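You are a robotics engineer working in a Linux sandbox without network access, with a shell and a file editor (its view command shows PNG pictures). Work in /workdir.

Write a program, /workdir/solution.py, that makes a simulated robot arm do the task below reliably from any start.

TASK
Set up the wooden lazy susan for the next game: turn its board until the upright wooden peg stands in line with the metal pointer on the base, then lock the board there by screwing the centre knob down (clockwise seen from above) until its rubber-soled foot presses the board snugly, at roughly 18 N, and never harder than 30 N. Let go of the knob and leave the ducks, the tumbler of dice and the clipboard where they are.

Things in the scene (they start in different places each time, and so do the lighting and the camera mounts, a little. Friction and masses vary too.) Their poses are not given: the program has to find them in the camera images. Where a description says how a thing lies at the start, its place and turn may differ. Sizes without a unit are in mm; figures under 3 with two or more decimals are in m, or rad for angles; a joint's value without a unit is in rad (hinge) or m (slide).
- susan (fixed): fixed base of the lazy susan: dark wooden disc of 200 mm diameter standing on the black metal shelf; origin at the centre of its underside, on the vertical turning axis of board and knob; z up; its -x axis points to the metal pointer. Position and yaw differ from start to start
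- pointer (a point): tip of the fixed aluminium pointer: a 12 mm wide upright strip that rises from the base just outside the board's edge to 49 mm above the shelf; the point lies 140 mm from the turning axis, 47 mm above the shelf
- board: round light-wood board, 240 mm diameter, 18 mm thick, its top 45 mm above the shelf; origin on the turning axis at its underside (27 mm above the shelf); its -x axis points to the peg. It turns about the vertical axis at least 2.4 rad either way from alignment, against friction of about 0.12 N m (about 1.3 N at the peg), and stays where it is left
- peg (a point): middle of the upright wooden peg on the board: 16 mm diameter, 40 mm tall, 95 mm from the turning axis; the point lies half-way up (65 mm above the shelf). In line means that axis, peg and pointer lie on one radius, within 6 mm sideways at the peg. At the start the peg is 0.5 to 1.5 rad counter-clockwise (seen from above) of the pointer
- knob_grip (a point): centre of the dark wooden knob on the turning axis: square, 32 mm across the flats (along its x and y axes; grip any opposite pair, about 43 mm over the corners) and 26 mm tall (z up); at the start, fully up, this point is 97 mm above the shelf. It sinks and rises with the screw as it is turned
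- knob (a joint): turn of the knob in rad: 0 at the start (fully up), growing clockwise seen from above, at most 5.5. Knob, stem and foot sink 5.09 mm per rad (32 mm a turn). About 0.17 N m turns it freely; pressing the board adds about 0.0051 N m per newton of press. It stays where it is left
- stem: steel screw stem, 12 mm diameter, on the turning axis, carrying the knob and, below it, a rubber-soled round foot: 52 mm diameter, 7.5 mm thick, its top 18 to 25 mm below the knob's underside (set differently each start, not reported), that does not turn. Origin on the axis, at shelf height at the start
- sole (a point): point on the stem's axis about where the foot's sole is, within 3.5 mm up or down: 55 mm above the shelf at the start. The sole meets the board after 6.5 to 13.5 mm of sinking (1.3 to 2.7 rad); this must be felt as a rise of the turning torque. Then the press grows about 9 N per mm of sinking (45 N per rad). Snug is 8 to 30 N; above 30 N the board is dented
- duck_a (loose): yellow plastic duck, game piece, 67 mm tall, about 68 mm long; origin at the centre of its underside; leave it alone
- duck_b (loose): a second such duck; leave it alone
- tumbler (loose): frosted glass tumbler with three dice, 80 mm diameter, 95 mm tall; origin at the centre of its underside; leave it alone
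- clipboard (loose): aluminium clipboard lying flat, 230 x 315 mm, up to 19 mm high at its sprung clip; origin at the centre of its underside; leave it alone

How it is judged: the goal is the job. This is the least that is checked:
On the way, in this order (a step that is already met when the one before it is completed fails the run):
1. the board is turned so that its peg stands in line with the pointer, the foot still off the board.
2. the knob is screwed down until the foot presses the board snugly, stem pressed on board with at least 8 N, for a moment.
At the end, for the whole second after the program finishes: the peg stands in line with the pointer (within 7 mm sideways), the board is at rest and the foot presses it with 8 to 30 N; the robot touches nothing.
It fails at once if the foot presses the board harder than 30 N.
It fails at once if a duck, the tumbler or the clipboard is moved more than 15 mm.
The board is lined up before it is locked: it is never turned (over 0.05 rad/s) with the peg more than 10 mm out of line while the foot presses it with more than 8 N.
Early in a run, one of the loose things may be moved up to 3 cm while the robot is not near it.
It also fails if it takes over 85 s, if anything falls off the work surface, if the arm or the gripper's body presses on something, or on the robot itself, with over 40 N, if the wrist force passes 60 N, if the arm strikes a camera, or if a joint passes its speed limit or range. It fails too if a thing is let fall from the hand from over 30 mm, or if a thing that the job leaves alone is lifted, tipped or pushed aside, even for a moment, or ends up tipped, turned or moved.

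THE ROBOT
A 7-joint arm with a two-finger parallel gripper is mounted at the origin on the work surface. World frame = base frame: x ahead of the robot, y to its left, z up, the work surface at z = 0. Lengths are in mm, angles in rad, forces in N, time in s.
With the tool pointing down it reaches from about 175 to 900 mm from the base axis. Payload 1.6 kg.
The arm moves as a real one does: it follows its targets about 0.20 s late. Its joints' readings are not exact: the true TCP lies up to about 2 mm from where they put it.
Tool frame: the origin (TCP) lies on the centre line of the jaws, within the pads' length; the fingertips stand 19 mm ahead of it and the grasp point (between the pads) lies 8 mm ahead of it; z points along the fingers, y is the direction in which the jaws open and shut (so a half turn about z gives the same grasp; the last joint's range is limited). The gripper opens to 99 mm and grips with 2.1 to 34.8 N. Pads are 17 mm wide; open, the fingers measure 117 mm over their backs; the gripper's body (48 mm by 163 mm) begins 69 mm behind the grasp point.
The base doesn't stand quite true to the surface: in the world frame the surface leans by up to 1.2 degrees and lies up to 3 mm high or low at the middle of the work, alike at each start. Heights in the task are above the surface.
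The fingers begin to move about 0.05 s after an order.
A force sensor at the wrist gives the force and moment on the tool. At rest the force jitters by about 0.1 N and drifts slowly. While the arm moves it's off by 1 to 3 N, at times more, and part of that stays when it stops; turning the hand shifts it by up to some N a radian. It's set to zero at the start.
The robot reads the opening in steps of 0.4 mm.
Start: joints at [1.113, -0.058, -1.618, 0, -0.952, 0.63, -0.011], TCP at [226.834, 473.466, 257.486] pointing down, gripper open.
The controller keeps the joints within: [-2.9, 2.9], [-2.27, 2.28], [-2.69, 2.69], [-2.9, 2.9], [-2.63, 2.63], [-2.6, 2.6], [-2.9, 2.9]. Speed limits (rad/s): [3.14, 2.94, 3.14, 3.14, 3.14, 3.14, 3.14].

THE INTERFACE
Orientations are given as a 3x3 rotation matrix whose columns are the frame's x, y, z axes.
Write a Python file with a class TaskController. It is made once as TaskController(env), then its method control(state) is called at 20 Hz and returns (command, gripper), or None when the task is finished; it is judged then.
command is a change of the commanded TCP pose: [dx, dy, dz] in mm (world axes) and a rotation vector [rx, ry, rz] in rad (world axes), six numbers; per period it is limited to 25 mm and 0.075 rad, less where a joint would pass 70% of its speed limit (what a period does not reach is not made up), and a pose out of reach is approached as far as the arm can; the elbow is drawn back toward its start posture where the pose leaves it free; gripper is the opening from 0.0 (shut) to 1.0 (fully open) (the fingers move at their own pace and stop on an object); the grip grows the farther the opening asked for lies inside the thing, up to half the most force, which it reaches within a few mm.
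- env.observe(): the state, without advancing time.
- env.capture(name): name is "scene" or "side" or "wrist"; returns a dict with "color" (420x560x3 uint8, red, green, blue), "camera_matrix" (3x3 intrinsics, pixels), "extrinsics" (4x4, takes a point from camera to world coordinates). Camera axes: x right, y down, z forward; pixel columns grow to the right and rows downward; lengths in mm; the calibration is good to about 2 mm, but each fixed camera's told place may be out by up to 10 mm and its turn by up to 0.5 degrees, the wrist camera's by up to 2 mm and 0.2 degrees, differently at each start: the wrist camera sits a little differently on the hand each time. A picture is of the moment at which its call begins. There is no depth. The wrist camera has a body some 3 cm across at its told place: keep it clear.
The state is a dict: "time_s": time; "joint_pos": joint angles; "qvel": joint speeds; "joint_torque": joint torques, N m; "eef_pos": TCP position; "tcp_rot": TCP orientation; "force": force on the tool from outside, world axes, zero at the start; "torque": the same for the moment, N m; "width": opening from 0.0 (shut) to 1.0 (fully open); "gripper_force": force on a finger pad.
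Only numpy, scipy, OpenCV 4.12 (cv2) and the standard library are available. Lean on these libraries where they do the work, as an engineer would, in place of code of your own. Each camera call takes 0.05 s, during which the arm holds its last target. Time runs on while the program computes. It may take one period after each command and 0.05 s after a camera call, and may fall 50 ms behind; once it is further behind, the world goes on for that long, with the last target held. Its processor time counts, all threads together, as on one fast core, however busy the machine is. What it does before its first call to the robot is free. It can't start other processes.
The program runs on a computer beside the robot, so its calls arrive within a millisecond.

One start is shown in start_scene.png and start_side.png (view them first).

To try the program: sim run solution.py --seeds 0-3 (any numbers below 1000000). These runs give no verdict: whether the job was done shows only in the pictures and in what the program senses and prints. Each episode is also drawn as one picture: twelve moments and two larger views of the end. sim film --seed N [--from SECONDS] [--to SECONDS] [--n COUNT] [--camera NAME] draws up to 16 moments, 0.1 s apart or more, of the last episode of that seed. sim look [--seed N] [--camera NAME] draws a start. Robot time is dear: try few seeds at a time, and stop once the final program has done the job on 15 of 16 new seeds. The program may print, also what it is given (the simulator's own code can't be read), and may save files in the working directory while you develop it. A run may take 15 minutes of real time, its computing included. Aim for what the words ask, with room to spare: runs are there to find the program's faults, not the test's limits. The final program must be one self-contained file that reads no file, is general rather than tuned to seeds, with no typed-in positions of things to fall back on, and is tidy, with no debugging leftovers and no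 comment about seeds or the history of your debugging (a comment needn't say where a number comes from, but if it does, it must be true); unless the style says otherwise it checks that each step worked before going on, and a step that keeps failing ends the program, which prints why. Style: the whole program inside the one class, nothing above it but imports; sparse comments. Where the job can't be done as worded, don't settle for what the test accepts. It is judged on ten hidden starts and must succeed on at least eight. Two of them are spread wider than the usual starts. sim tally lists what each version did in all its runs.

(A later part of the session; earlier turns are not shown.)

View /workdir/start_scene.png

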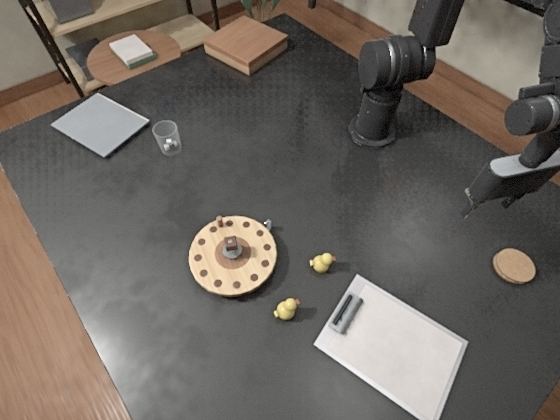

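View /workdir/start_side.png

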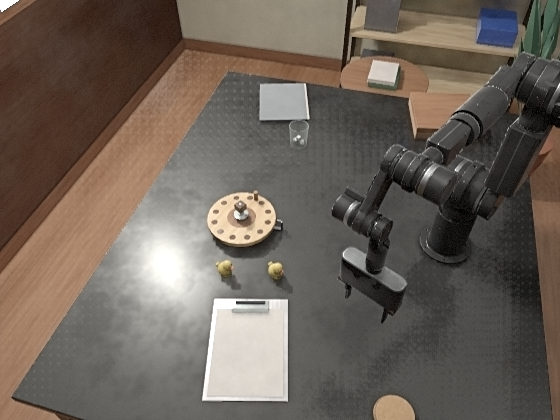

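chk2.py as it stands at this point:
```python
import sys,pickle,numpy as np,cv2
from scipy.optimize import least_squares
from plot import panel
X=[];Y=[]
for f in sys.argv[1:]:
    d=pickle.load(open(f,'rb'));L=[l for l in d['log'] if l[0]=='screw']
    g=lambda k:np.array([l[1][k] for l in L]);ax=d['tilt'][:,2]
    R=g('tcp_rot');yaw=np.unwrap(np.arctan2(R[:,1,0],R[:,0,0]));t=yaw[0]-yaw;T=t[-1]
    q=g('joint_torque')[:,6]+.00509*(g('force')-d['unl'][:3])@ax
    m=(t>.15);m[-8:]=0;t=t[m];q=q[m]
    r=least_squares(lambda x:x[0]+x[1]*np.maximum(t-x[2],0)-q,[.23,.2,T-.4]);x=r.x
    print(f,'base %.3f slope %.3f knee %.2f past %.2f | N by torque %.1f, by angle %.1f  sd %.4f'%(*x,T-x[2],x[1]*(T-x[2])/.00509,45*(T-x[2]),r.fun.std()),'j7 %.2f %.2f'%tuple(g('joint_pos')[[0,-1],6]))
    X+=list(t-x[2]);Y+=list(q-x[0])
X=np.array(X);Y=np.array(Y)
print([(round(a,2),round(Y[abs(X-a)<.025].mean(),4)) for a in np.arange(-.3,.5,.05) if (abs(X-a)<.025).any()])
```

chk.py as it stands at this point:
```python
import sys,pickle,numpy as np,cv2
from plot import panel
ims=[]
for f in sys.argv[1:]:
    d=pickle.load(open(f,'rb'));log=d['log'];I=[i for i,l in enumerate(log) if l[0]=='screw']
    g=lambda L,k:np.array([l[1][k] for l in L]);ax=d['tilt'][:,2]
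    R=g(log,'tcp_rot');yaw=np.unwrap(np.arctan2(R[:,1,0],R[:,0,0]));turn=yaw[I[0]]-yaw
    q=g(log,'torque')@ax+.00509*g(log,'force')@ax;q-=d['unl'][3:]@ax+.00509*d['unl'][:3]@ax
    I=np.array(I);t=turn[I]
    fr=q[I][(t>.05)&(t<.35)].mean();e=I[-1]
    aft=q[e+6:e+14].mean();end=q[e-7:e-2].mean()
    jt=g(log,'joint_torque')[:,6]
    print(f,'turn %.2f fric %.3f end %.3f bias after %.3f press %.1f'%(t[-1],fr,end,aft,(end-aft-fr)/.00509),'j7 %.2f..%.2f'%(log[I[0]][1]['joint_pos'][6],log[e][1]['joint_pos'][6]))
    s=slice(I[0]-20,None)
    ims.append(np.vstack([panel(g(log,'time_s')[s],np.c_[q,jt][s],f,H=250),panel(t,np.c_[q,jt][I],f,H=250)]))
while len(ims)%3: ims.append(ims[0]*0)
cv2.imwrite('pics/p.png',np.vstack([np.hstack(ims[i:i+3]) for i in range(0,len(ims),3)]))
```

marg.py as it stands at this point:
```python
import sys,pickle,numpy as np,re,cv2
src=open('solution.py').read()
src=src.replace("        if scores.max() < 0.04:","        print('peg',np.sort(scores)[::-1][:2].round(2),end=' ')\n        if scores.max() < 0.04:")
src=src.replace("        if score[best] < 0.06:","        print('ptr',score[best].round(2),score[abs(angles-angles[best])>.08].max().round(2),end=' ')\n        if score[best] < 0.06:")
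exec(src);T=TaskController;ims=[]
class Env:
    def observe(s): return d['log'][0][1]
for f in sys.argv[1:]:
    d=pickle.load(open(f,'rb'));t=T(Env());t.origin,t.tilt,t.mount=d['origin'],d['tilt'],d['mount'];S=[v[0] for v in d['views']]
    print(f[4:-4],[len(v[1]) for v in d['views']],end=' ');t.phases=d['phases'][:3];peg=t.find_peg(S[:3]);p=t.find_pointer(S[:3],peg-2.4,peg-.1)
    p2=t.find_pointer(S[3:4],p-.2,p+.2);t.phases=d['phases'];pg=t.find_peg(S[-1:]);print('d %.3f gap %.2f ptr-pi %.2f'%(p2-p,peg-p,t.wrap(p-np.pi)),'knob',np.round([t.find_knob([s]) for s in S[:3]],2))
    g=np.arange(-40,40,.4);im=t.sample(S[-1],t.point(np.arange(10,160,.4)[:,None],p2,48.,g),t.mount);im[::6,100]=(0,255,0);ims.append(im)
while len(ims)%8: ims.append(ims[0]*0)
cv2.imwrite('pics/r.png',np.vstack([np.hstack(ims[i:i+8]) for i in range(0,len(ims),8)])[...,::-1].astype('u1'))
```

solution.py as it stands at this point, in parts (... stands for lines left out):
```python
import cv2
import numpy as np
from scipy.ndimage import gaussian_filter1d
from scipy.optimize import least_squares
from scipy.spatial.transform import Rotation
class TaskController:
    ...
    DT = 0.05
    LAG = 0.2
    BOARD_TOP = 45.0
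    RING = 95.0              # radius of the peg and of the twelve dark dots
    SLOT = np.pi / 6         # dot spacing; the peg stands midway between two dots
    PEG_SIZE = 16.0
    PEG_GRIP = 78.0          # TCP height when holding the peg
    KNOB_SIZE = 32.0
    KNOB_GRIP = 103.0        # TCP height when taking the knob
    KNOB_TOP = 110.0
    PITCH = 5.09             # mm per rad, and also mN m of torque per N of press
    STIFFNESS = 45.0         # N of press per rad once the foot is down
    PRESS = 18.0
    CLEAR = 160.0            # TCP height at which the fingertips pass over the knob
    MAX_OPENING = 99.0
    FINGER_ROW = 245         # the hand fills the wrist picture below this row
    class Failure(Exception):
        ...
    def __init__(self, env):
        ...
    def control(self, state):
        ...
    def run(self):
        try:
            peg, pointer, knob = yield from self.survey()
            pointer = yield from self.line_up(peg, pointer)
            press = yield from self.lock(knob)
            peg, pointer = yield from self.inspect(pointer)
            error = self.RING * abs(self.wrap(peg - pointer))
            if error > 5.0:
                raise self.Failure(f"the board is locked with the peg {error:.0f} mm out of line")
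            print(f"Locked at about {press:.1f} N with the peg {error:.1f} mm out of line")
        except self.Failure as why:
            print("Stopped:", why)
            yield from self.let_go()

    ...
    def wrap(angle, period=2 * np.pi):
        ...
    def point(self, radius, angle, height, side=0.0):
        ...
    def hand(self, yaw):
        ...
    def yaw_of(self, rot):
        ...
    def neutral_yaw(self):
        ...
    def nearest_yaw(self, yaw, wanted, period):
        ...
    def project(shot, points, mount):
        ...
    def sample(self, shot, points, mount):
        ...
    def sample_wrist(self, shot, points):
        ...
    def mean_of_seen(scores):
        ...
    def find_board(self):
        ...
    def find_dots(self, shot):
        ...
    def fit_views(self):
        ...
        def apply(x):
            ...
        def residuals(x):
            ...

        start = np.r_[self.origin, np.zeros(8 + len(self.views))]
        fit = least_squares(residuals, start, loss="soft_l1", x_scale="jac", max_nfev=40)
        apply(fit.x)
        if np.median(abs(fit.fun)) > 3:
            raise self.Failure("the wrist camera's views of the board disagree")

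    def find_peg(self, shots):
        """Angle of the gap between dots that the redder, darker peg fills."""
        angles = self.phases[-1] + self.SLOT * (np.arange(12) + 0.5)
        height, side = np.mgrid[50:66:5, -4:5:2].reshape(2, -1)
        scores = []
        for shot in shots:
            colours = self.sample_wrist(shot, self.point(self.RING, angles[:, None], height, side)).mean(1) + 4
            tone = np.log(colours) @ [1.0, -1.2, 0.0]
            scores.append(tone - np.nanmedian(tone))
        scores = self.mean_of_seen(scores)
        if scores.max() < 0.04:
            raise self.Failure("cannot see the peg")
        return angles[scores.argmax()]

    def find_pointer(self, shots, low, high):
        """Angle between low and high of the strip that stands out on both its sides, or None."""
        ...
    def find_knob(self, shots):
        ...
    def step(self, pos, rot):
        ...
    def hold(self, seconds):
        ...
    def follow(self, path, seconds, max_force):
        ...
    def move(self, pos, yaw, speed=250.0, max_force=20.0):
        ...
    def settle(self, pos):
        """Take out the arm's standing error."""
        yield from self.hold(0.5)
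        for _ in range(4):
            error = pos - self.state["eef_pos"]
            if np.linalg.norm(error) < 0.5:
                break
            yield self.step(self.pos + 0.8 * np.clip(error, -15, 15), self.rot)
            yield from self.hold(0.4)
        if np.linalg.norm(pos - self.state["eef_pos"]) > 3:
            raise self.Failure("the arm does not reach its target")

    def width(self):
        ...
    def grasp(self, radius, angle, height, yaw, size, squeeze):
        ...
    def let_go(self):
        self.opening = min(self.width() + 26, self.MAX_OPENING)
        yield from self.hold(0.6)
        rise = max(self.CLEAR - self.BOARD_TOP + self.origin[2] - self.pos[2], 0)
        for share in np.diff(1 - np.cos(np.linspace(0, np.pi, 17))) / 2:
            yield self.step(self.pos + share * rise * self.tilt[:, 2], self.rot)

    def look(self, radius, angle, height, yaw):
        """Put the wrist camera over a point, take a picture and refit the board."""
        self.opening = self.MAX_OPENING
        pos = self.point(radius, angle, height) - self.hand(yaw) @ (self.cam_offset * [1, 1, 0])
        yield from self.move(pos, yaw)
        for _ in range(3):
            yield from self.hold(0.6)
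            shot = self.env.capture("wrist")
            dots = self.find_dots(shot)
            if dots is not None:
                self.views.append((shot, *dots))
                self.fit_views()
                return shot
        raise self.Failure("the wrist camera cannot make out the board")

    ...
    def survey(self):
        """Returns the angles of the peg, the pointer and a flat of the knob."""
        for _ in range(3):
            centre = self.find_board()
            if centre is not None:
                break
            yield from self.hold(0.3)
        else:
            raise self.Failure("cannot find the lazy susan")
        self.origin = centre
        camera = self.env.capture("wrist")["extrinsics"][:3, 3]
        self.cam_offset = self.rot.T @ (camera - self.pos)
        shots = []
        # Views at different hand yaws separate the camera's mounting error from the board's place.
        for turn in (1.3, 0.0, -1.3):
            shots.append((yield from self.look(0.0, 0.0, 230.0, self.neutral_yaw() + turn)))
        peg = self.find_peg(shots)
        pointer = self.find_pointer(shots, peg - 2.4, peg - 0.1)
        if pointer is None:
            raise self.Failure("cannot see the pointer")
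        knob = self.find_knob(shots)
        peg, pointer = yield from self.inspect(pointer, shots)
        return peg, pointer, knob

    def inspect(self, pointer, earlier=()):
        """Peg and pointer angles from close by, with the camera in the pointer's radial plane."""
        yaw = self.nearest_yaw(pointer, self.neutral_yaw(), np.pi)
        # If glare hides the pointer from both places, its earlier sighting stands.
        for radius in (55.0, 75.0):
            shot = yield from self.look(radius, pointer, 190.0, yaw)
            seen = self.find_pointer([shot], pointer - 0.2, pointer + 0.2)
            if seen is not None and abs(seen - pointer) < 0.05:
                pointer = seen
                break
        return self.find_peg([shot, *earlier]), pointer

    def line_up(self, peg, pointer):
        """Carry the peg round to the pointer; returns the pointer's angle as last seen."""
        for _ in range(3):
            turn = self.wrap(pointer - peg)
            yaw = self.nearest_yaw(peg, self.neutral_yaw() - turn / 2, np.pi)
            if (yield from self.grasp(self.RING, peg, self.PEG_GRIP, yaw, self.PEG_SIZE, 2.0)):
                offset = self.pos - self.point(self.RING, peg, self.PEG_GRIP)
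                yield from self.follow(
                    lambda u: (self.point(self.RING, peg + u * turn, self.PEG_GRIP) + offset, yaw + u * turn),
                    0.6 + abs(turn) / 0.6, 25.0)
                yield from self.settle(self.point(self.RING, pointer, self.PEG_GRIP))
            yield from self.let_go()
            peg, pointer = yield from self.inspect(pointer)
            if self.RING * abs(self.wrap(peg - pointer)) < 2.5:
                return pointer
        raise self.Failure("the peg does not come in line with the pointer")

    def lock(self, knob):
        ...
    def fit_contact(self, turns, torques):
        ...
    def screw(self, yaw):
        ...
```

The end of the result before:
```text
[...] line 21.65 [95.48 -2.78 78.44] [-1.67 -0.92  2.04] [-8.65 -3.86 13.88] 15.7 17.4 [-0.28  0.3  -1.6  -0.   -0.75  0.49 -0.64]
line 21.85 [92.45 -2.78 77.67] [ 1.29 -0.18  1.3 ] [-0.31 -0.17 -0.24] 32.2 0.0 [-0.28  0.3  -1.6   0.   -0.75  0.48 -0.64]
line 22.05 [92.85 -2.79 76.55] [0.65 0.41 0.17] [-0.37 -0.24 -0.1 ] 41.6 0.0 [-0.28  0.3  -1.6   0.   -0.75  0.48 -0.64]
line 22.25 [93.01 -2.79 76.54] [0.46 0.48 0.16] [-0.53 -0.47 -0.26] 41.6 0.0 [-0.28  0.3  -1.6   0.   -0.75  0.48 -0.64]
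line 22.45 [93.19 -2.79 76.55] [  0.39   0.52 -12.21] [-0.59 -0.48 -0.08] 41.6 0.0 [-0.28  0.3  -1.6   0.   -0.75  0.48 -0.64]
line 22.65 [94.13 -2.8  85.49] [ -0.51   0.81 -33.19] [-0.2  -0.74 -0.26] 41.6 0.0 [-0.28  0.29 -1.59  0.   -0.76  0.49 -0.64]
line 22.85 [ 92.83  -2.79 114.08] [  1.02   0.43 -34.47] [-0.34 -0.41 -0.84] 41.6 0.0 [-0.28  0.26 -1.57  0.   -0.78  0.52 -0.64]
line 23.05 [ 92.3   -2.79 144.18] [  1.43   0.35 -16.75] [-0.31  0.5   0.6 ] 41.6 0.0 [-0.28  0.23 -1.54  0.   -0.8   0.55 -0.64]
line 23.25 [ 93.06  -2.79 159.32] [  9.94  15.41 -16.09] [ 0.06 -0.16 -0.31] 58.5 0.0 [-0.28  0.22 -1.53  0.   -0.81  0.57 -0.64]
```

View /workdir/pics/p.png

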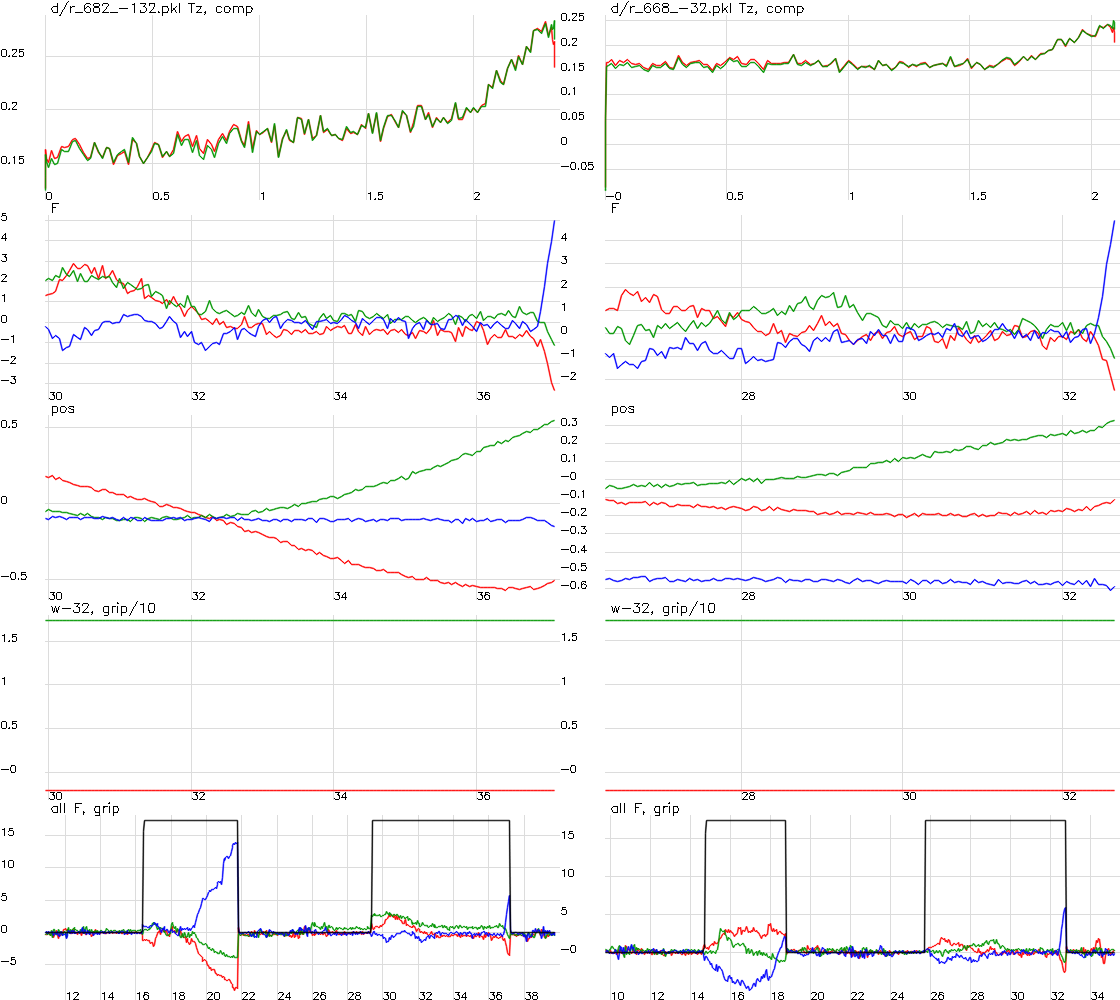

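```bash
cd /workdir; python3 - <<'E'
s=open('solution.py').read()
def rep(a,b):
    global s
    assert a in s,a
    s=s.replace(a,b)
rep("                yield from self.settle(self.point(self.RING, pointer, self.PEG_GRIP))\n","                yield from self.hold(0.6)\n")
rep("np.linalg.norm(error) < 0.5","np.linalg.norm(error) < 0.8")
rep("def find_peg(self, shots):","def find_peg(self, shots, expected=None):")
rep('''            raise self.Failure("cannot see the peg")
''','''            raise self.Failure("cannot see the peg")
        if expected is not None:
            # A shadow in another gap must clearly outscore the gap where the peg should be.
            scores[abs(self.wrap(angles - expected)).argmin()] *= 2
''')
rep('''self.inspect(pointer, shots)
        return peg, pointer, knob''','''self.inspect(peg, pointer, shots)
        return peg, pointer, knob''')
rep("def inspect(self, pointer, earlier=()):","def inspect(self, peg, pointer, earlier=()):")
rep("self.find_peg([shot, *earlier]), pointer","self.find_peg([shot, *earlier], peg), pointer")
rep('''            peg, pointer = yield from self.inspect(pointer)
            error =''','''            peg, pointer = yield from self.inspect(pointer, pointer)
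            error =''')
rep('''                yield from self.hold(0.6)
            yield from self.let_go()
            peg, pointer = yield from self.inspect(pointer)''','''                yield from self.hold(0.6)
                peg = pointer
            yield from self.let_go()
            peg, pointer = yield from self.inspect(peg, pointer)''')
open('solution.py','w').write(s)
E
mv d/r_* old; cat solution.py wrap.txt > dev.py; sim run dev.py --seeds 200-207 | grep -v drawn; python3 chk2.py d/r_* | grep -v '^\['; python3 chk.py d/r_*; python3 marg.py d/r_*; cat solution.py
```

View /workdir/pics/r.png

```text
seed 200: ran (33.9 s)
  peaks (forces smoothed over 0.04 s; joint_speed as a share of its limit): {'wrist_N': 4.3, 'joint_speed': 0.49}
  printed:
    Locked at about 18.2 N with the peg 0.5 mm out of line
    /workdir/d/r_582_74.pkl
seed 201: ran (40.85 s)
  peaks (forces smoothed over 0.04 s; joint_speed as a share of its limit): {'wrist_N': 11.23, 'joint_speed': 0.5}
  printed:
    Locked at about 17.8 N with the peg 0.2 mm out of line
    /workdir/d/r_646_-106.pkl
seed 202: ran (38.9 s)
  peaks (forces smoothed over 0.04 s; joint_speed as a share of its limit): {'wrist_N': 5.0, 'joint_speed': 0.49}
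  printed:
    Locked at about 17.8 N with the peg 0.2 mm out of line
    /workdir/d/r_675_-90.pkl
seed 203: ran (39.45 s)
  peaks (forces smoothed over 0.04 s; joint_speed as a share of its limit): {'wrist_N': 9.3, 'joint_speed': 0.48}
  printed:
    Locked at about 18.4 N with the peg 0.2 mm out of line
    /workdir/d/r_706_-29.pkl
seed 204: ran (38.55 s)
  peaks (forces smoothed over 0.04 s; joint_speed as a share of its limit): {'wrist_N': 3.96, 'joint_speed': 0.51}
  printed:
    Locked at about 17.8 N with the peg 0.5 mm out of line
    /workdir/d/r_536_177.pkl
seed 205: ran (38.55 s)
  peaks (forces smoothed over 0.04 s; joint_speed as a share of its limit): {'wrist_N': 5.82, 'joint_speed': 0.48}
  printed:
    Locked at about 17.8 N with the peg 0.2 mm out of line
    /workdir/d/r_672_47.pkl
seed 206: ran (38.85 s)
  peaks (forces smoothed over 0.04 s; joint_speed as a share of its limit): {'wrist_N': 5.24, 'joint_speed': 0.49}
  printed:
    Locked at about 18.3 N with the peg 0.3 mm out of line
    /workdir/d/r_609_21.pkl
seed 207: ran (39.75 s)
  peaks (forces smoothed over 0.04 s; joint_speed as a share of its limit): {'wrist_N': 5.42, 'joint_speed': 0.48}
  printed:
    Locked at about 17.8 N with the peg 0.3 mm out of line
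    /workdir/d/r_638_52.pkl
8 run
d/r_536_177.pkl base 0.228 slope 0.221 knee 2.41 past 0.40 | N by torque 17.4, by angle 18.1  sd 0.0073 j7 -2.19 0.63
d/r_582_74.pkl base 0.228 slope 0.164 knee 1.81 past 0.47 | N by torque 15.0, by angle 21.0  sd 0.0067 j7 -0.92 1.35
d/r_609_21.pkl base 0.229 slope 0.217 knee 2.55 past 0.42 | N by torque 17.9, by angle 18.9  sd 0.0070 j7 -1.94 1.04
d/r_638_52.pkl base 0.228 slope 0.203 knee 2.71 past 0.42 | N by torque 16.7, by angle 18.8  sd 0.0062 j7 -1.22 1.92
d/r_646_-106.pkl base 0.231 slope 0.191 knee 2.65 past 0.43 | N by torque 16.1, by angle 19.3  sd 0.0070 j7 -1.89 1.19
d/r_672_47.pkl base 0.228 slope 0.189 knee 2.67 past 0.43 | N by torque 15.9, by angle 19.3  sd 0.0068 j7 -2.11 0.99
d/r_675_-90.pkl base 0.229 slope 0.179 knee 2.58 past 0.44 | N by torque 15.7, by angle 20.0  sd 0.0066 j7 -0.86 2.16
d/r_706_-29.pkl base 0.229 slope 0.168 knee 2.52 past 0.47 | N by torque 15.6, by angle 21.2  sd 0.0063 j7 -1.25 1.75
d/r_536_177.pkl turn 2.81 fric 0.164 end 0.239 bias after 0.002 press 14.4 j7 -2.19..0.63
d/r_582_74.pkl turn 2.27 fric 0.161 end 0.237 bias after -0.003 press 15.6 j7 -0.92..1.35
d/r_609_21.pkl turn 2.97 fric 0.156 end 0.213 bias after -0.025 press 16.3 j7 -1.94..1.04
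d/r_638_52.pkl turn 3.13 fric 0.163 end 0.235 bias after -0.002 press 14.6 j7 -1.22..1.92
d/r_646_-106.pkl turn 3.08 fric 0.160 end 0.247 bias after 0.004 press 16.2 j7 -1.89..1.19
d/r_672_47.pkl turn 3.10 fric 0.159 end 0.238 bias after -0.005 press 16.5 j7 -2.11..0.99
d/r_675_-90.pkl turn 3.03 fric 0.169 end 0.234 bias after -0.006 press 13.8 j7 -0.86..2.16
d/r_706_-29.pkl turn 2.99 fric 0.168 end 0.226 bias after -0.016 press 14.6 j7 -1.25..1.75
536_177 [12, 12, 12, 7, 8, 8] peg [0.22 0.02] ptr 0.76 0.09 ptr 0.86 0.06 peg [0.23 0.  ] d 0.002 gap 1.48 ptr-pi -0.28 knob [0.93 0.93 0.93]
582_74 [12, 12, 12, 8, 8, 8] peg [0.29 0.02] ptr 0.58 0.04 ptr 0.58 0.04 peg [0.19 0.03] d 0.001 gap 0.56 ptr-pi -0.32 knob [1.04 1.03 1.04]
609_21 [12, 12, 12, 7, 8, 8] peg [0.22 0.02] ptr 0.66 0.06 ptr 0.81 0.03 peg [0.19 0.  ] d -0.001 gap 1.12 ptr-pi -0.17 knob [0.4  0.39 0.38]
638_52 [12, 12, 12, 7, 8, 8] peg [0.22 0.05] ptr 0.82 0.09 ptr 0.96 0.07 peg [0.16 0.02] d 0.000 gap 1.16 ptr-pi 0.08 knob [1.3  1.3  1.29]
646_-106 [12, 12, 12, 7, 8, 8] peg [0.27 0.05] ptr 0.65 0.05 ptr 0.7 0.05 peg [0.14 0.09] d 0.002 gap 1.39 ptr-pi 0.09 knob [0.16 0.16 0.16]
672_47 [12, 12, 12, 7, 8, 8] peg [0.15 0.01] ptr 1.03 0.04 ptr 1.14 0.04 peg [0.16 0.01] d 0.002 gap 0.89 ptr-pi -0.31 knob [0.6 0.6 0.6]
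675_-90 [12, 12, 12, 7, 8, 8] peg [0.3  0.04] ptr 0.76 0.03 ptr 0.83 0.04 peg [0.28 0.03] d 0.002 gap 0.72 ptr-pi 0.18 knob [0.72 0.72 0.72]
706_-29 [12, 12, 12, 7, 8, 8] peg [0.25 0.02] ptr 0.57 0.02 ptr 0.58 0.02 peg [0.19 0.02] d 0.001 gap 1.21 ptr-pi -0.27 knob [1.2  1.2  1.19]
import cv2
import numpy as np
from scipy.ndimage import gaussian_filter1d
from scipy.optimize import least_squares
from scipy.spatial.transform import Rotation


class TaskController:
    """Lines the lazy susan's peg up with its pointer, then screws the knob snug."""

    DT = 0.05
    LAG = 0.2
    BOARD_TOP = 45.0
    RING = 95.0              # radius of the peg and of the twelve dark dots
    SLOT = np.pi / 6         # dot spacing; the peg stands midway between two dots
    PEG_SIZE = 16.0
    PEG_GRIP = 78.0          # TCP height when holding the peg
    KNOB_SIZE = 32.0
    KNOB_GRIP = 103.0        # TCP height when taking the knob
    KNOB_TOP = 110.0
    PITCH = 5.09             # mm per rad, and also mN m of torque per N of press
    STIFFNESS = 45.0         # N of press per rad once the foot is down
    PRESS = 18.0
    CLEAR = 160.0            # TCP height at which the fingertips pass over the knob
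    MAX_OPENING = 99.0
    FINGER_ROW = 245         # the hand fills the wrist picture below this row

    class Failure(Exception):
        pass

    def __init__(self, env):
        self.env = env
        self.state = env.observe()
        self.pos = np.array(self.state["eef_pos"], float)
        self.rot = np.array(self.state["tcp_rot"], float)
        self.opening = self.MAX_OPENING
        self.unloaded = np.zeros(6)
        self.cam_offset = np.zeros(3)
        self.origin = np.zeros(3)
        self.tilt = np.eye(3)
        self.mount = np.eye(4)
        self.views = []
        self.phases = []
        self.steps = self.run()

    def control(self, state):
        self.state = state
        return next(self.steps, None)

    def run(self):
        try:
            peg, pointer, knob = yield from self.survey()
            pointer = yield from self.line_up(peg, pointer)
            press = yield from self.lock(knob)
            peg, pointer = yield from self.inspect(pointer, pointer)
            error = self.RING * abs(self.wrap(peg - pointer))
            if error > 5.0:
                raise self.Failure(f"the board is locked with the peg {error:.0f} mm out of line")
            print(f"Locked at about {press:.1f} N with the peg {error:.1f} mm out of line")
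        except self.Failure as why:
            print("Stopped:", why)
            yield from self.let_go()

    # ---- geometry

    @staticmethod
    def wrap(angle, period=2 * np.pi):
        return (angle + period / 2) % period - period / 2

    def point(self, radius, angle, height, side=0.0):
        """World point from polar coordinates about the axis and height above the shelf."""
        c, s = np.cos(angle), np.sin(angle)
        local = np.broadcast_arrays(radius * c - side * s, radius * s + side * c,
                                    height - self.BOARD_TOP)
        return np.stack(local, -1) @ self.tilt.T + self.origin

    def hand(self, yaw):
        c, s = np.cos(yaw), np.sin(yaw)
        return self.tilt @ np.array([[c, s, 0], [s, -c, 0], [0, 0, -1.0]])

    def yaw_of(self, rot):
        x = self.tilt.T @ rot[:, 0]
        return np.arctan2(x[1], x[0])

    def neutral_yaw(self):
        """Hand yaw over the susan that leaves the last joint in mid range."""
        return np.arctan2(self.origin[1], self.origin[0]) + np.pi

    def nearest_yaw(self, yaw, wanted, period):
        return wanted + self.wrap(yaw - wanted, period)

    # ---- vision

    @staticmethod
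    def project(shot, points, mount):
        pose = shot["extrinsics"] @ mount
        q = (points - pose[:3, 3]) @ pose[:3, :3] @ shot["camera_matrix"].T
        return q[..., :2] / np.maximum(q[..., 2:], 1e-6)

    def sample(self, shot, points, mount):
        uv = self.project(shot, points, mount).astype(np.float32)
        return cv2.remap(shot["color"].astype(np.float32), uv, None, cv2.INTER_LINEAR)

    def sample_wrist(self, shot, points):
        """Colours at a grid of world points, NaN where the picture does not show them."""
        u, v = np.moveaxis(self.project(shot, points, self.mount), -1, 0)
        colours = self.sample(shot, points, self.mount)
        colours[(u < 1) | (u > shot["color"].shape[1] - 2) | (v < 1) | (v > self.FINGER_ROW)] = np.nan
        return colours

    @staticmethod
    def mean_of_seen(scores):
        scores = np.array(scores)
        return np.nansum(scores, 0) / np.maximum(np.isfinite(scores).sum(0), 1)

    def find_board(self):
        """Rough board centre: a warm-coloured disc in the fixed cameras' top-down views."""
        xs, ys = np.arange(50, 1050, 4.0), np.arange(-650, 650, 4.0)
        grid = np.stack(np.broadcast_arrays(xs, ys[:, None], self.BOARD_TOP), -1)
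        r = 4 * np.hypot(*np.mgrid[-36:37, -36:37])
        disc = ((r < 120) - 0.5 * (r < 48)).astype(np.float32)
        total = 0
        for name in ("scene", "side"):
            image = self.sample(self.env.capture(name), grid, np.eye(4))
            total = total + cv2.matchTemplate(image[..., 0] - image[..., 2], disc, cv2.TM_CCOEFF_NORMED)
        _, score, _, (i, j) = cv2.minMaxLoc(total / 2)
        return np.array([xs[i + 36], ys[j + 36], self.BOARD_TOP]) if score > 0.45 else None

    def find_dots(self, shot):
        """Pixels and angles of the board's dots, or None if too few are seen."""
        span = np.arange(-150, 151.0)
        image = self.sample(shot, self.point(span, 0.0, self.BOARD_TOP, span[:, None]), self.mount)
        dot = np.clip(np.hypot(*np.mgrid[-15:16, -15:16]) - 10.5, 0, 1).astype(np.float32)
        score = cv2.matchTemplate(np.log(image[..., 1] + 8), dot, cv2.TM_CCOEFF_NORMED)
        peaks = (score == cv2.dilate(score, np.ones((15, 15)))) & (score > 0.65)
        rows, cols = np.array(np.nonzero(peaks[1:-1, 1:-1])) + 1
        if len(rows) < 5:
            return None
        top = score[rows, cols]
        xy = np.c_[cols, rows] - 135.0
        for k, (dr, dc) in enumerate(((0, 1), (1, 0))):
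            before, after = score[rows - dr, cols - dc], score[rows + dr, cols + dc]
            xy[:, k] += 0.5 * (before - after) / (before + after - 2 * top - 1e-9)
        dots = xy[:, 0] + 1j * xy[:, 1]
        centres = (span[110:-110] + 1j * span[110:-110, None]).ravel()
        votes = np.exp(-((abs(dots - centres[:, None]) - self.RING) / 3) ** 2).sum(1)
        spokes = dots - centres[votes.argmax()]
        on_ring = abs(abs(spokes) - self.RING) < 4
        angles = np.angle(spokes)
        phase = np.angle(np.exp(12j * angles[on_ring]).sum()) / 12
        off = self.wrap(angles - phase, self.SLOT)
        good = on_ring & (abs(off) < 0.04)
        if good.sum() < 5:
            return None
        points = self.point(xy[good, 0], 0.0, self.BOARD_TOP, xy[good, 1])
        return self.project(shot, points, self.mount), (angles - off)[good]

    def fit_views(self):
        """Fit the axis, its lean, the camera's mounting error and each view's board angle."""
        def apply(x):
            self.origin = x[:3].copy()
            self.tilt = Rotation.from_rotvec([x[3], x[4], 0]).as_matrix()
            self.mount[:3, 3] = x[5:8]
            self.mount[:3, :3] = Rotation.from_rotvec(x[8:11]).as_matrix()
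            self.phases = [view[2][0] + turn for view, turn in zip(self.views, x[11:])]

        def residuals(x):
            apply(x)
            errors = [self.project(shot, self.point(self.RING, angles + turn, self.BOARD_TOP), self.mount) - uv
                      for (shot, uv, angles), turn in zip(self.views, x[11:])]
            return np.r_[np.concatenate(errors).ravel() / 0.3, x[3:5] / 0.02, x[5:8] / 1.5, x[8:11] / 0.003]

        start = np.r_[self.origin, np.zeros(8 + len(self.views))]
        fit = least_squares(residuals, start, loss="soft_l1", x_scale="jac", max_nfev=40)
        apply(fit.x)
        if np.median(abs(fit.fun)) > 3:
            raise self.Failure("the wrist camera's views of the board disagree")

    def find_peg(self, shots, expected=None):
        """Angle of the gap between dots that the redder, darker peg fills."""
        angles = self.phases[-1] + self.SLOT * (np.arange(12) + 0.5)
        height, side = np.mgrid[50:66:5, -4:5:2].reshape(2, -1)
        scores = []
        for shot in shots:
            colours = self.sample_wrist(shot, self.point(self.RING, angles[:, None], height, side)).mean(1) + 4
            tone = np.log(colours) @ [1.0, -1.2, 0.0]
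            scores.append(tone - np.nanmedian(tone))
        scores = self.mean_of_seen(scores)
        if scores.max() < 0.04:
            raise self.Failure("cannot see the peg")
        if expected is not None:
            # A shadow in another gap must clearly outscore the gap where the peg should be.
            scores[abs(self.wrap(angles - expected)).argmin()] *= 2
        return angles[scores.argmax()]

    def find_pointer(self, shots, low, high):
        """Angle between low and high of the strip that stands out on both its sides, or None."""
        step = 0.002
        angles = np.arange(low, high, step)
        radii = np.arange(128, 143.0)[:, None]
        scores = []
        for shot in shots:
            grey = self.sample_wrist(shot, self.point(radii, angles, 48.0)).mean((0, 2))
            grey = gaussian_filter1d(np.log(grey + 20), 6)
            left, right = grey - np.roll(grey, 36), grey - np.roll(grey, -36)
            score = np.maximum(np.minimum(left, right), -0.5 * np.maximum(left, right))
            score[:36] = score[-36:] = 0
            scores.append(score)
        score = self.mean_of_seen(scores)
        best = score.argmax()
        if score[best] < 0.06:
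            return None
        near = slice(max(best - 25, 0), best + 26)
        return np.average(angles[near], weights=np.maximum(score[near] - 0.4 * score[best], 0))

    def find_knob(self, shots):
        """Angle of a flat of the knob: the turn of a square that best follows its top's edges."""
        angles = np.arange(180) * np.pi / 360
        flats = (angles + np.pi / 2 * np.arange(4)[:, None]).reshape(-1, 1)
        along = np.arange(-12, 13.0)
        scores = []
        for shot in shots:
            inner, outer = (np.log(self.sample_wrist(shot, self.point(r, flats, self.KNOB_TOP - 1, along)) + 10)
                            for r in (14.5, 17.5))
            scores.append(np.linalg.norm((outer - inner).mean(1), axis=1).reshape(4, -1).mean(0))
        return angles[gaussian_filter1d(self.mean_of_seen(scores), 6, mode="wrap").argmax()]

    # ---- motion

    def step(self, pos, rot):
        command = np.r_[pos - self.pos, Rotation.from_matrix(rot @ self.rot.T).as_rotvec()]
        self.pos, self.rot = pos, rot
        return command, self.opening / self.MAX_OPENING

    def hold(self, seconds):
        """Stand still; returns the mean force and moment over the later half of the wait."""
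        readings = []
        for _ in range(round(seconds / self.DT)):
            yield self.step(self.pos, self.rot)
            readings.append(np.r_[self.state["force"], self.state["torque"]])
        return np.mean(readings[len(readings) // 2:], 0)

    def follow(self, path, seconds, max_force):
        """Ease along path(0..1) -> (position, yaw), stopping on an unexpected force."""
        force = np.array(self.state["force"])
        for u in np.linspace(0, np.pi, max(round(seconds / self.DT), 8) + 1)[1:]:
            if np.linalg.norm(self.state["force"] - force) > max_force:
                raise self.Failure("the hand met an unexpected force")
            pos, yaw = path((1 - np.cos(u)) / 2)
            yield self.step(pos, self.hand(yaw))

    def move(self, pos, yaw, speed=250.0, max_force=20.0):
        start, neutral = self.pos, self.neutral_yaw()
        yaw0, yaw1 = (self.nearest_yaw(a, neutral, 2 * np.pi) for a in (self.yaw_of(self.rot), yaw))
        seconds = max(np.linalg.norm(pos - start) / speed, abs(yaw1 - yaw0) / 0.9)
        yield from self.follow(lambda u: (start + u * (pos - start), yaw0 + u * (yaw1 - yaw0)), seconds, max_force)

    def settle(self, pos):
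        """Take out the arm's standing error."""
        yield from self.hold(0.5)
        for _ in range(4):
            error = pos - self.state["eef_pos"]
            if np.linalg.norm(error) < 0.8:
                break
            yield self.step(self.pos + 0.8 * np.clip(error, -15, 15), self.rot)
            yield from self.hold(0.4)
        if np.linalg.norm(pos - self.state["eef_pos"]) > 3:
            raise self.Failure("the arm does not reach its target")

    def width(self):
        return self.state["width"] * self.MAX_OPENING

    def grasp(self, radius, angle, height, yaw, size, squeeze):
        """Come down on a part and grip it; returns whether the jaws hold something of its size."""
        self.opening = size + 26
        above, target = self.point(radius, angle, self.CLEAR), self.point(radius, angle, height)
        yield from self.move(above, yaw)
        yield from self.hold(0.2)
        yield from self.move(target, yaw, speed=70.0, max_force=10.0)
        yield from self.settle(target)
        self.unloaded = yield from self.hold(0.3)
        for opening in np.r_[np.linspace(self.opening, size + 3, 5), np.linspace(size + 3, size - squeeze, 10)]:
            self.opening = opening
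            yield self.step(self.pos, self.rot)
        yield from self.hold(0.3)
        return abs(self.width() - size) < 2.5 and self.state["gripper_force"] > 1.5

    def let_go(self):
        self.opening = min(self.width() + 26, self.MAX_OPENING)
        yield from self.hold(0.6)
        rise = max(self.CLEAR - self.BOARD_TOP + self.origin[2] - self.pos[2], 0)
        for share in np.diff(1 - np.cos(np.linspace(0, np.pi, 17))) / 2:
            yield self.step(self.pos + share * rise * self.tilt[:, 2], self.rot)

    def look(self, radius, angle, height, yaw):
        """Put the wrist camera over a point, take a picture and refit the board."""
        self.opening = self.MAX_OPENING
        pos = self.point(radius, angle, height) - self.hand(yaw) @ (self.cam_offset * [1, 1, 0])
        yield from self.move(pos, yaw)
        for _ in range(3):
            yield from self.hold(0.6)
            shot = self.env.capture("wrist")
            dots = self.find_dots(shot)
            if dots is not None:
                self.views.append((shot, *dots))
                self.fit_views()
                return shot
        raise self.Failure("the wrist camera cannot make out the board")

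    # ---- the job

    def survey(self):
        """Returns the angles of the peg, the pointer and a flat of the knob."""
        for _ in range(3):
            centre = self.find_board()
            if centre is not None:
                break
            yield from self.hold(0.3)
        else:
            raise self.Failure("cannot find the lazy susan")
        self.origin = centre
        camera = self.env.capture("wrist")["extrinsics"][:3, 3]
        self.cam_offset = self.rot.T @ (camera - self.pos)
        shots = []
        # Views at different hand yaws separate the camera's mounting error from the board's place.
        for turn in (1.3, 0.0, -1.3):
            shots.append((yield from self.look(0.0, 0.0, 230.0, self.neutral_yaw() + turn)))
        peg = self.find_peg(shots)
        pointer = self.find_pointer(shots, peg - 2.4, peg - 0.1)
        if pointer is None:
            raise self.Failure("cannot see the pointer")
        knob = self.find_knob(shots)
        peg, pointer = yield from self.inspect(peg, pointer, shots)
        return peg, pointer, knob

    def inspect(self, peg, pointer, earlier=()):
        """Peg and pointer angles from close by, with the camera in the pointer's radial plane."""
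        yaw = self.nearest_yaw(pointer, self.neutral_yaw(), np.pi)
        # If glare hides the pointer from both places, its earlier sighting stands.
        for radius in (55.0, 75.0):
            shot = yield from self.look(radius, pointer, 190.0, yaw)
            seen = self.find_pointer([shot], pointer - 0.2, pointer + 0.2)
            if seen is not None and abs(seen - pointer) < 0.05:
                pointer = seen
                break
        return self.find_peg([shot, *earlier], peg), pointer

    def line_up(self, peg, pointer):
        """Carry the peg round to the pointer; returns the pointer's angle as last seen."""
        for _ in range(3):
            turn = self.wrap(pointer - peg)
            yaw = self.nearest_yaw(peg, self.neutral_yaw() - turn / 2, np.pi)
            if (yield from self.grasp(self.RING, peg, self.PEG_GRIP, yaw, self.PEG_SIZE, 2.0)):
                offset = self.pos - self.point(self.RING, peg, self.PEG_GRIP)
                yield from self.follow(
                    lambda u: (self.point(self.RING, peg + u * turn, self.PEG_GRIP) + offset, yaw + u * turn),
                    0.6 + abs(turn) / 0.6, 25.0)
                yield from self.hold(0.6)
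                peg = pointer
            yield from self.let_go()
            peg, pointer = yield from self.inspect(peg, pointer)
            if self.RING * abs(self.wrap(peg - pointer)) < 2.5:
                return pointer
        raise self.Failure("the peg does not come in line with the pointer")

    def lock(self, knob):
        for _ in range(3):
            # Start wound back, so that the wrist can make the whole turn in one grip.
            yaw = self.nearest_yaw(knob, self.neutral_yaw() + 1.6, np.pi / 2)
            if (yield from self.grasp(0.0, 0.0, self.KNOB_GRIP, yaw, self.KNOB_SIZE, 12.0)):
                break
            yield from self.let_go()
            knob = self.find_knob([(yield from self.look(0.0, 0.0, 190.0, yaw))])
        else:
            raise self.Failure("cannot grip the knob")
        press = yield from self.screw(yaw)
        yield from self.let_go()
        if not 11.0 < press < 26.0:
            raise self.Failure(f"the foot presses with about {press:.0f} N, which is not snug")
        return press

    def fit_contact(self, turns, torques):
        """Fit a level and then rising torque; returns the turn at its knee and the N per rad beyond."""
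        turns, torques = np.array(turns), np.array(torques)
        knees = turns[-1] - np.arange(0.0, 0.8, 0.01)
        knees = knees[knees > turns[0] + 0.15]
        if not len(knees):
            return turns[-1], self.STIFFNESS
        load = 1e3 * (torques - torques.mean()) / self.PITCH
        ramps = np.maximum(turns - knees[:, None], 0)
        ramps -= ramps.mean(1, keepdims=True)
        weight = 0.05        # of the nominal stiffness against the readings
        rates = (ramps @ load + weight * self.STIFFNESS) / ((ramps ** 2).sum(1) + weight)
        misfit = ((rates[:, None] * ramps - load) ** 2).sum(1) + weight * (rates - self.STIFFNESS) ** 2
        best = misfit.argmin()
        return knees[best], (rates[best] + self.STIFFNESS) / 2

    def screw(self, yaw):
        """Turn the gripped knob, sinking with it and yielding to side forces; returns the press."""
        axis, speed = self.tilt[:, 2], 0.35
        pos, sent, turns, torques = self.pos, 0.0, [], []
        knee, rate, coasted = np.inf, self.STIFFNESS, 0
        while coasted < 8:
            force = self.state["force"] - self.unloaded[:3]
            moment = (self.state["torque"] - self.unloaded[3:]) @ axis
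            turn = sent + self.wrap(yaw - sent - self.yaw_of(self.state["tcp_rot"]))
            if np.linalg.norm(force) > 25 or moment > 0.45 or sent - turn > 0.3:
                raise self.Failure("the knob jams")
            if abs(self.width() - self.KNOB_SIZE) > 3:
                raise self.Failure("the knob slips in the jaws")
            if turn > 0.15 and not coasted:
                # The last joint's torque, unlike the wrist sensor's, does not drift as the hand turns.
                # Through the thread, a push along the axis does part of the turning.
                turns.append(turn)
                torques.append(self.state["joint_torque"][6] + 1e-3 * self.PITCH * force @ axis)
                knee, rate = self.fit_contact(turns, torques)
            if coasted or rate * (turn + speed * self.LAG - knee) > self.PRESS:
                coasted += 1
            elif self.state["joint_pos"][6] > 2.75:
                raise self.Failure("the wrist is at its limit and the foot is not yet snug")
            else:
                sent += speed * self.DT
            pos = pos + np.clip(0.015 * force, -0.1, 0.1)
            yield self.step(pos - self.PITCH * sent * axis, self.hand(yaw - sent))
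        return rate * (turn - knee)
```

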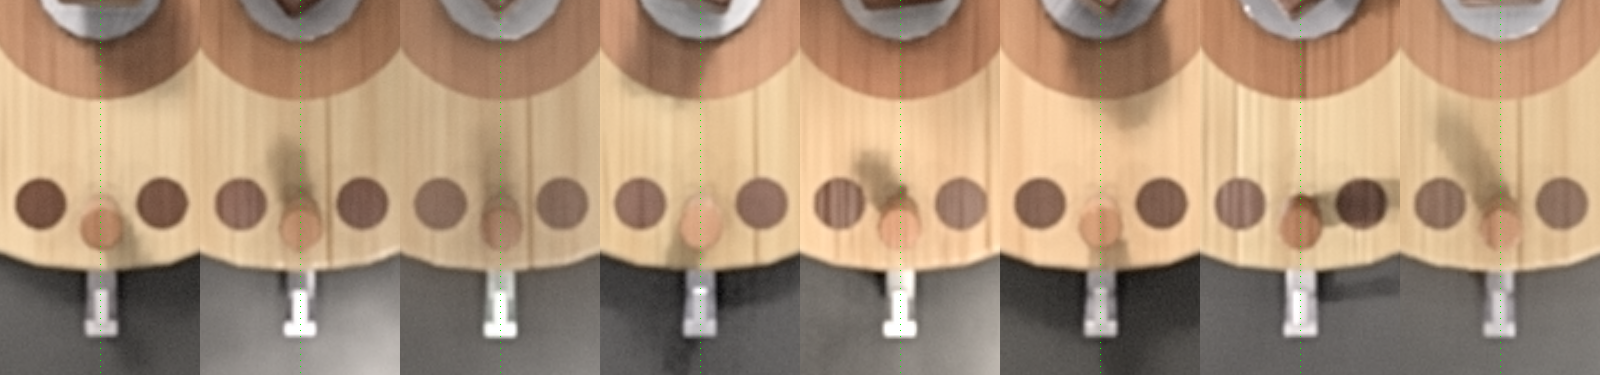

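```bash
cd /workdir; python3 -c "
import pickle,numpy as np
np.set_printoptions(precision=1,suppress=True)
for f in ('646_-106','706_-29'):
    L=pickle.load(open('d/r_%s.pkl'%f,'rb'))['log'];F=[np.linalg.norm(l[1]['force']) for l in L];i=int(np.argmax(F))
    print(f,[(l[0],round(l[1]['time_s'],1),l[1]['force'],round(l[1]['gripper_force'])) for l in L[i-20:i+11:5]])
"; sim run solution.py --seeds 208-215; sim tally
```

```text
646_-106 [('line', 18.1, array([ 2.7, -0.3, -6.7]), 17), ('line', 18.4, array([ 3. , -0.6, -6.4]), 17), ('line', 18.6, array([ 3.3, -0.8, -7.6]), 17), ('line', 18.9, array([ 3.3, -0.7, -8.9]), 17), ('line', 19.1, array([  4.6,  -1.3, -10.6]), 17), ('line', 19.4, array([ 0.3, -0.2,  0.1]), 0), ('line', 19.6, array([ 0.5, -0.2,  0.3]), 0)]
706_-29 [('line', 17.1, array([ 3.6, -0.8, -5.8]), 17), ('line', 17.4, array([ 2.7, -1. , -5.5]), 17), ('line', 17.6, array([ 2.7, -0.6, -6.7]), 17), ('line', 17.9, array([ 3.2, -1.1, -7.7]), 17), ('line', 18.1, array([ 3.3, -1.2, -8.7]), 17), ('line', 18.4, array([-0.2,  1. , -0.3]), 0), ('line', 18.6, array([-0.1,  0.9, -0.3]), 0)]
seed 208: ran (34.5 s)
  peaks (forces smoothed over 0.04 s; joint_speed as a share of its limit): {'wrist_N': 5.12, 'joint_speed': 0.48}
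  printed:
    Locked at about 18.2 N with the peg 0.4 mm out of line
seed 209: ran (33.7 s)
  peaks (forces smoothed over 0.04 s; joint_speed as a share of its limit): {'wrist_N': 5.21, 'joint_speed': 0.48}
  printed:
    Locked at about 18.0 N with the peg 0.2 mm out of line
seed 210: ran (38.05 s)
  peaks (forces smoothed over 0.04 s; joint_speed as a share of its limit): {'wrist_N': 6.0, 'joint_speed': 0.48}
  printed:
    Locked at about 17.9 N with the peg 0.3 mm out of line
seed 211: ran (36.25 s)
  peaks (forces smoothed over 0.04 s; joint_speed as a share of its limit): {'wrist_N': 5.98, 'joint_speed': 0.48}
  printed:
    Locked at about 17.8 N with the peg 0.1 mm out of line
seed 212: ran (38.15 s)
  peaks (forces smoothed over 0.04 s; joint_speed as a share of its limit): {'wrist_N': 6.04, 'joint_speed': 0.51}
  printed:
    Locked at about 18.2 N with the peg 0.4 mm out of line
seed 213: ran (33.85 s)
  peaks (forces smoothed over 0.04 s; joint_speed as a share of its limit): {'wrist_N': 6.85, 'joint_speed': 0.49}
  printed:
    Locked at about 18.1 N with the peg 0.1 mm out of line
seed 214: ran (37.8 s)
  peaks (forces smoothed over 0.04 s; joint_speed as a share of its limit): {'wrist_N': 6.44, 'joint_speed': 0.5}
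  printed:
    Locked at about 18.4 N with the peg 0.2 mm out of line
seed 215: ran (37.1 s)
  peaks (forces smoothed over 0.04 s; joint_speed as a share of its limit): {'wrist_N': 6.72, 'joint_speed': 0.52}
  printed:
    Locked at about 18.3 N with the peg 0.5 mm out of line
seed 208 drawn, picture: /workdir/pics/film_41_208.png
seed 209 drawn, picture: /workdir/pics/film_41_209.png
seed 210 drawn, picture: /workdir/pics/film_41_210.png
seed 211 drawn, picture: /workdir/pics/film_41_211.png
seed 212 drawn, picture: /workdir/pics/film_41_212.png
seed 213 drawn, picture: /workdir/pics/film_41_213.png
seed 214 drawn, picture: /workdir/pics/film_41_214.png
seed 215 drawn, picture: /workdir/pics/film_41_215.png
8 run
version 1, cap.py: 4 runs, on seeds 0-3; peak wrist force 0 N, highest fall 0 mm, largest shift of a thing to be left alone 0 mm
version 2, cap2.py: 4 runs, on seeds 0-3; peak wrist force 1 N, highest fall 0 mm, largest shift of a thing to be left alone 0 mm
version 3, dev.py: 3 runs, on seeds 0-2; peak wrist force 6 N, highest fall 0 mm, largest shift of a thing to be left alone 0 mm
version 4, dev.py: 6 runs, on seeds 3-8; peak wrist force 6 N, highest fall 0 mm, largest shift of a thing to be left alone 0 mm
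version 5, dev.py: 8 runs, on seeds 100-107; peak wrist force 17 N, highest fall 0 mm, largest shift of a thing to be left alone 0 mm
version 6, dev.py: 8 runs, on seeds 200-207; peak wrist force 11 N, highest fall 0 mm, largest shift of a thing to be left alone 0 mm
version 7, solution.py as it stands: 8 runs, on seeds 208-215; peak wrist force 7 N, highest fall 0 mm, largest shift of a thing to be left alone 0 mm
```

View /workdir/pics/film_41_213.png

```bash
cd /workdir; python3 -c "
import cv2,numpy as np
I=[cv2.imread('pics/film_41_%d.png'%s)[675:,:600] for s in range(208,216)];I=[i[:330,100:500] for i in I]
cv2.imwrite('pics/r.png',np.vstack([np.hstack(I[:4]),np.hstack(I[4:])]))"; mkdir -p scratch; mv cap*.py chk*.py dev.py marg.py off.py pg.py plot.py rect.py rep.py v.py wrap.txt d old scratch/; rm -rf __pycache__; ls
```

View /workdir/pics/r.png

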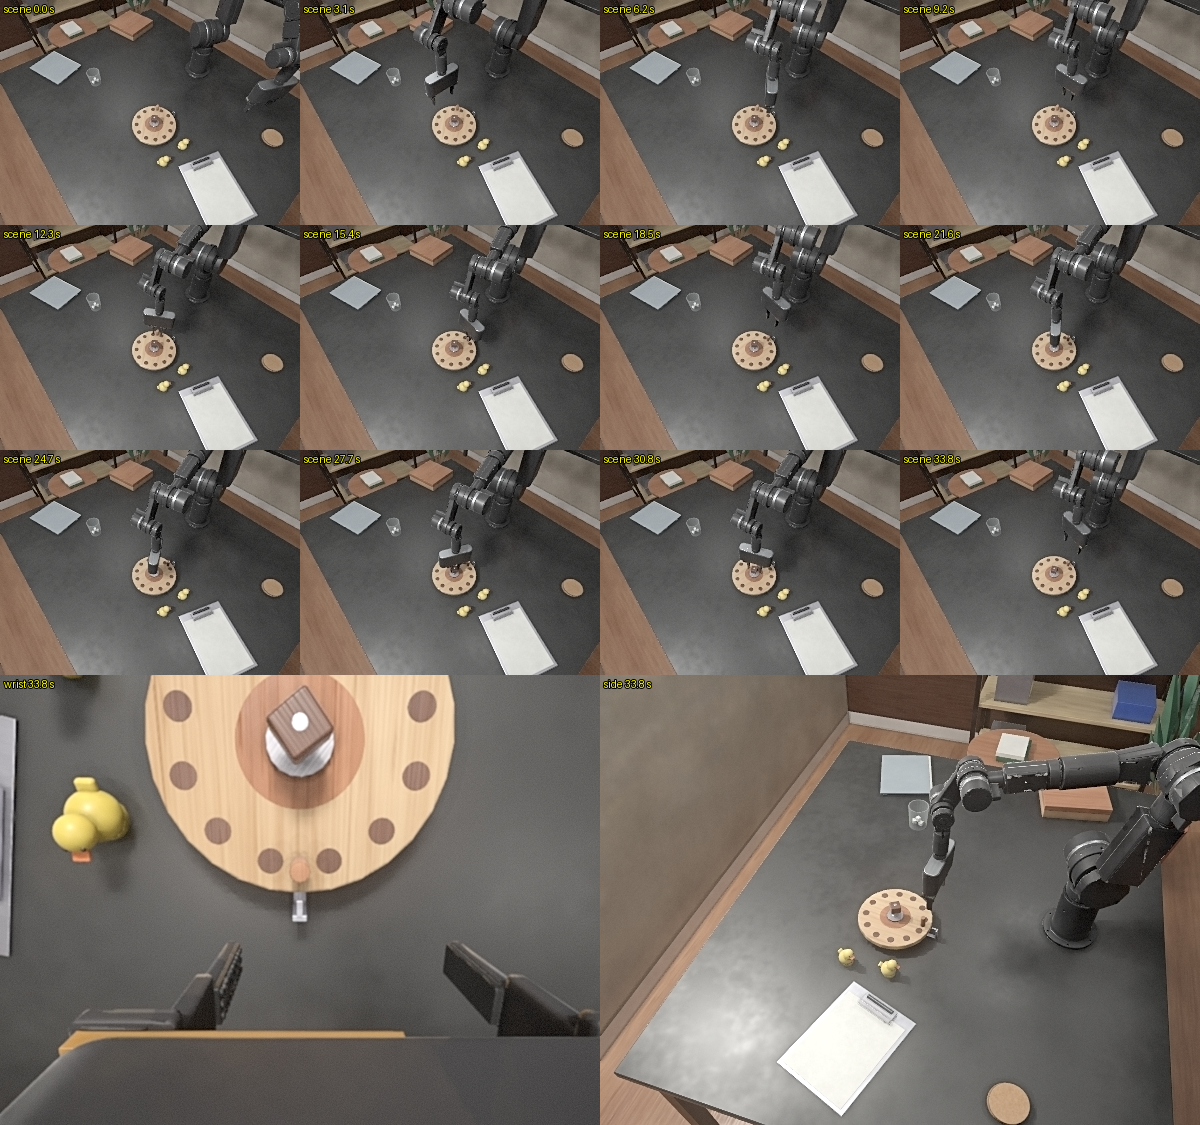

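```text
pics
scratch
solution.py
start_scene.png
start_side.png
```

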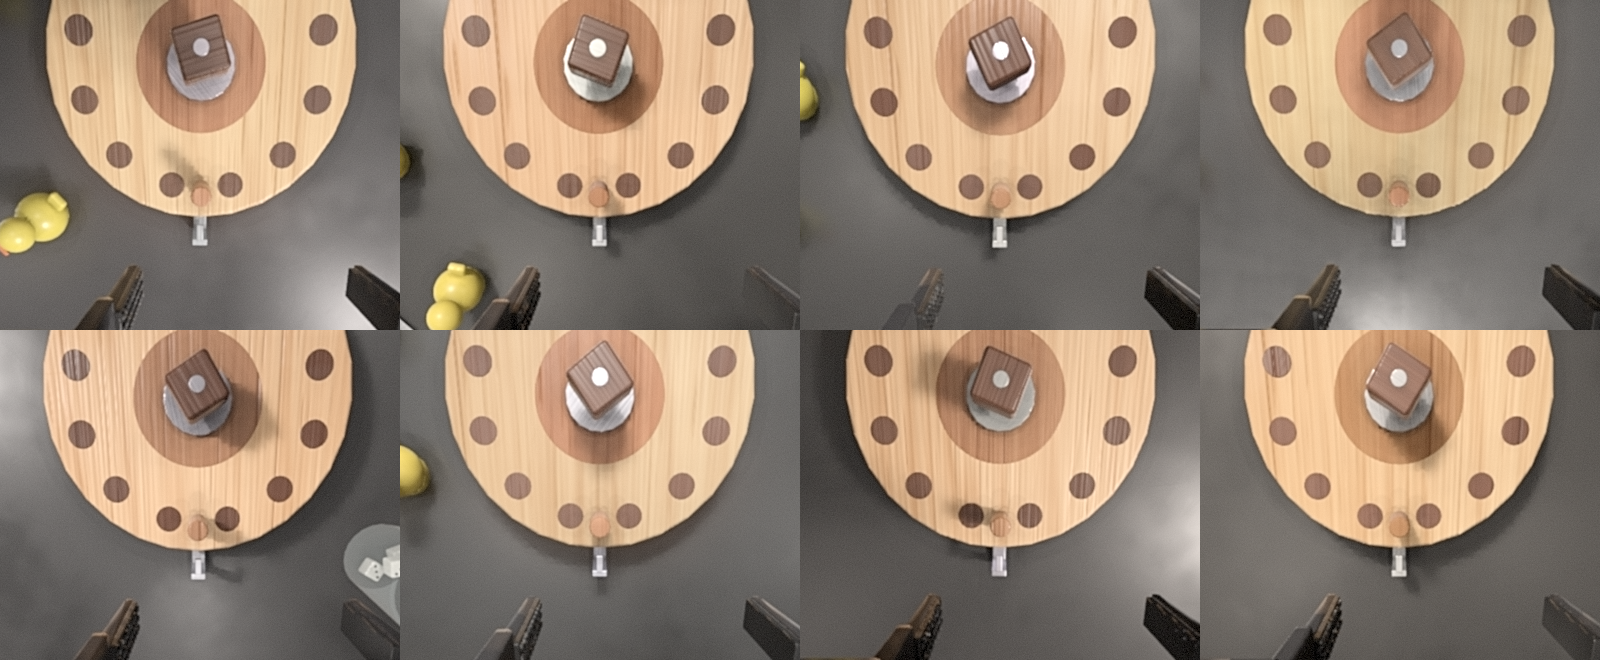

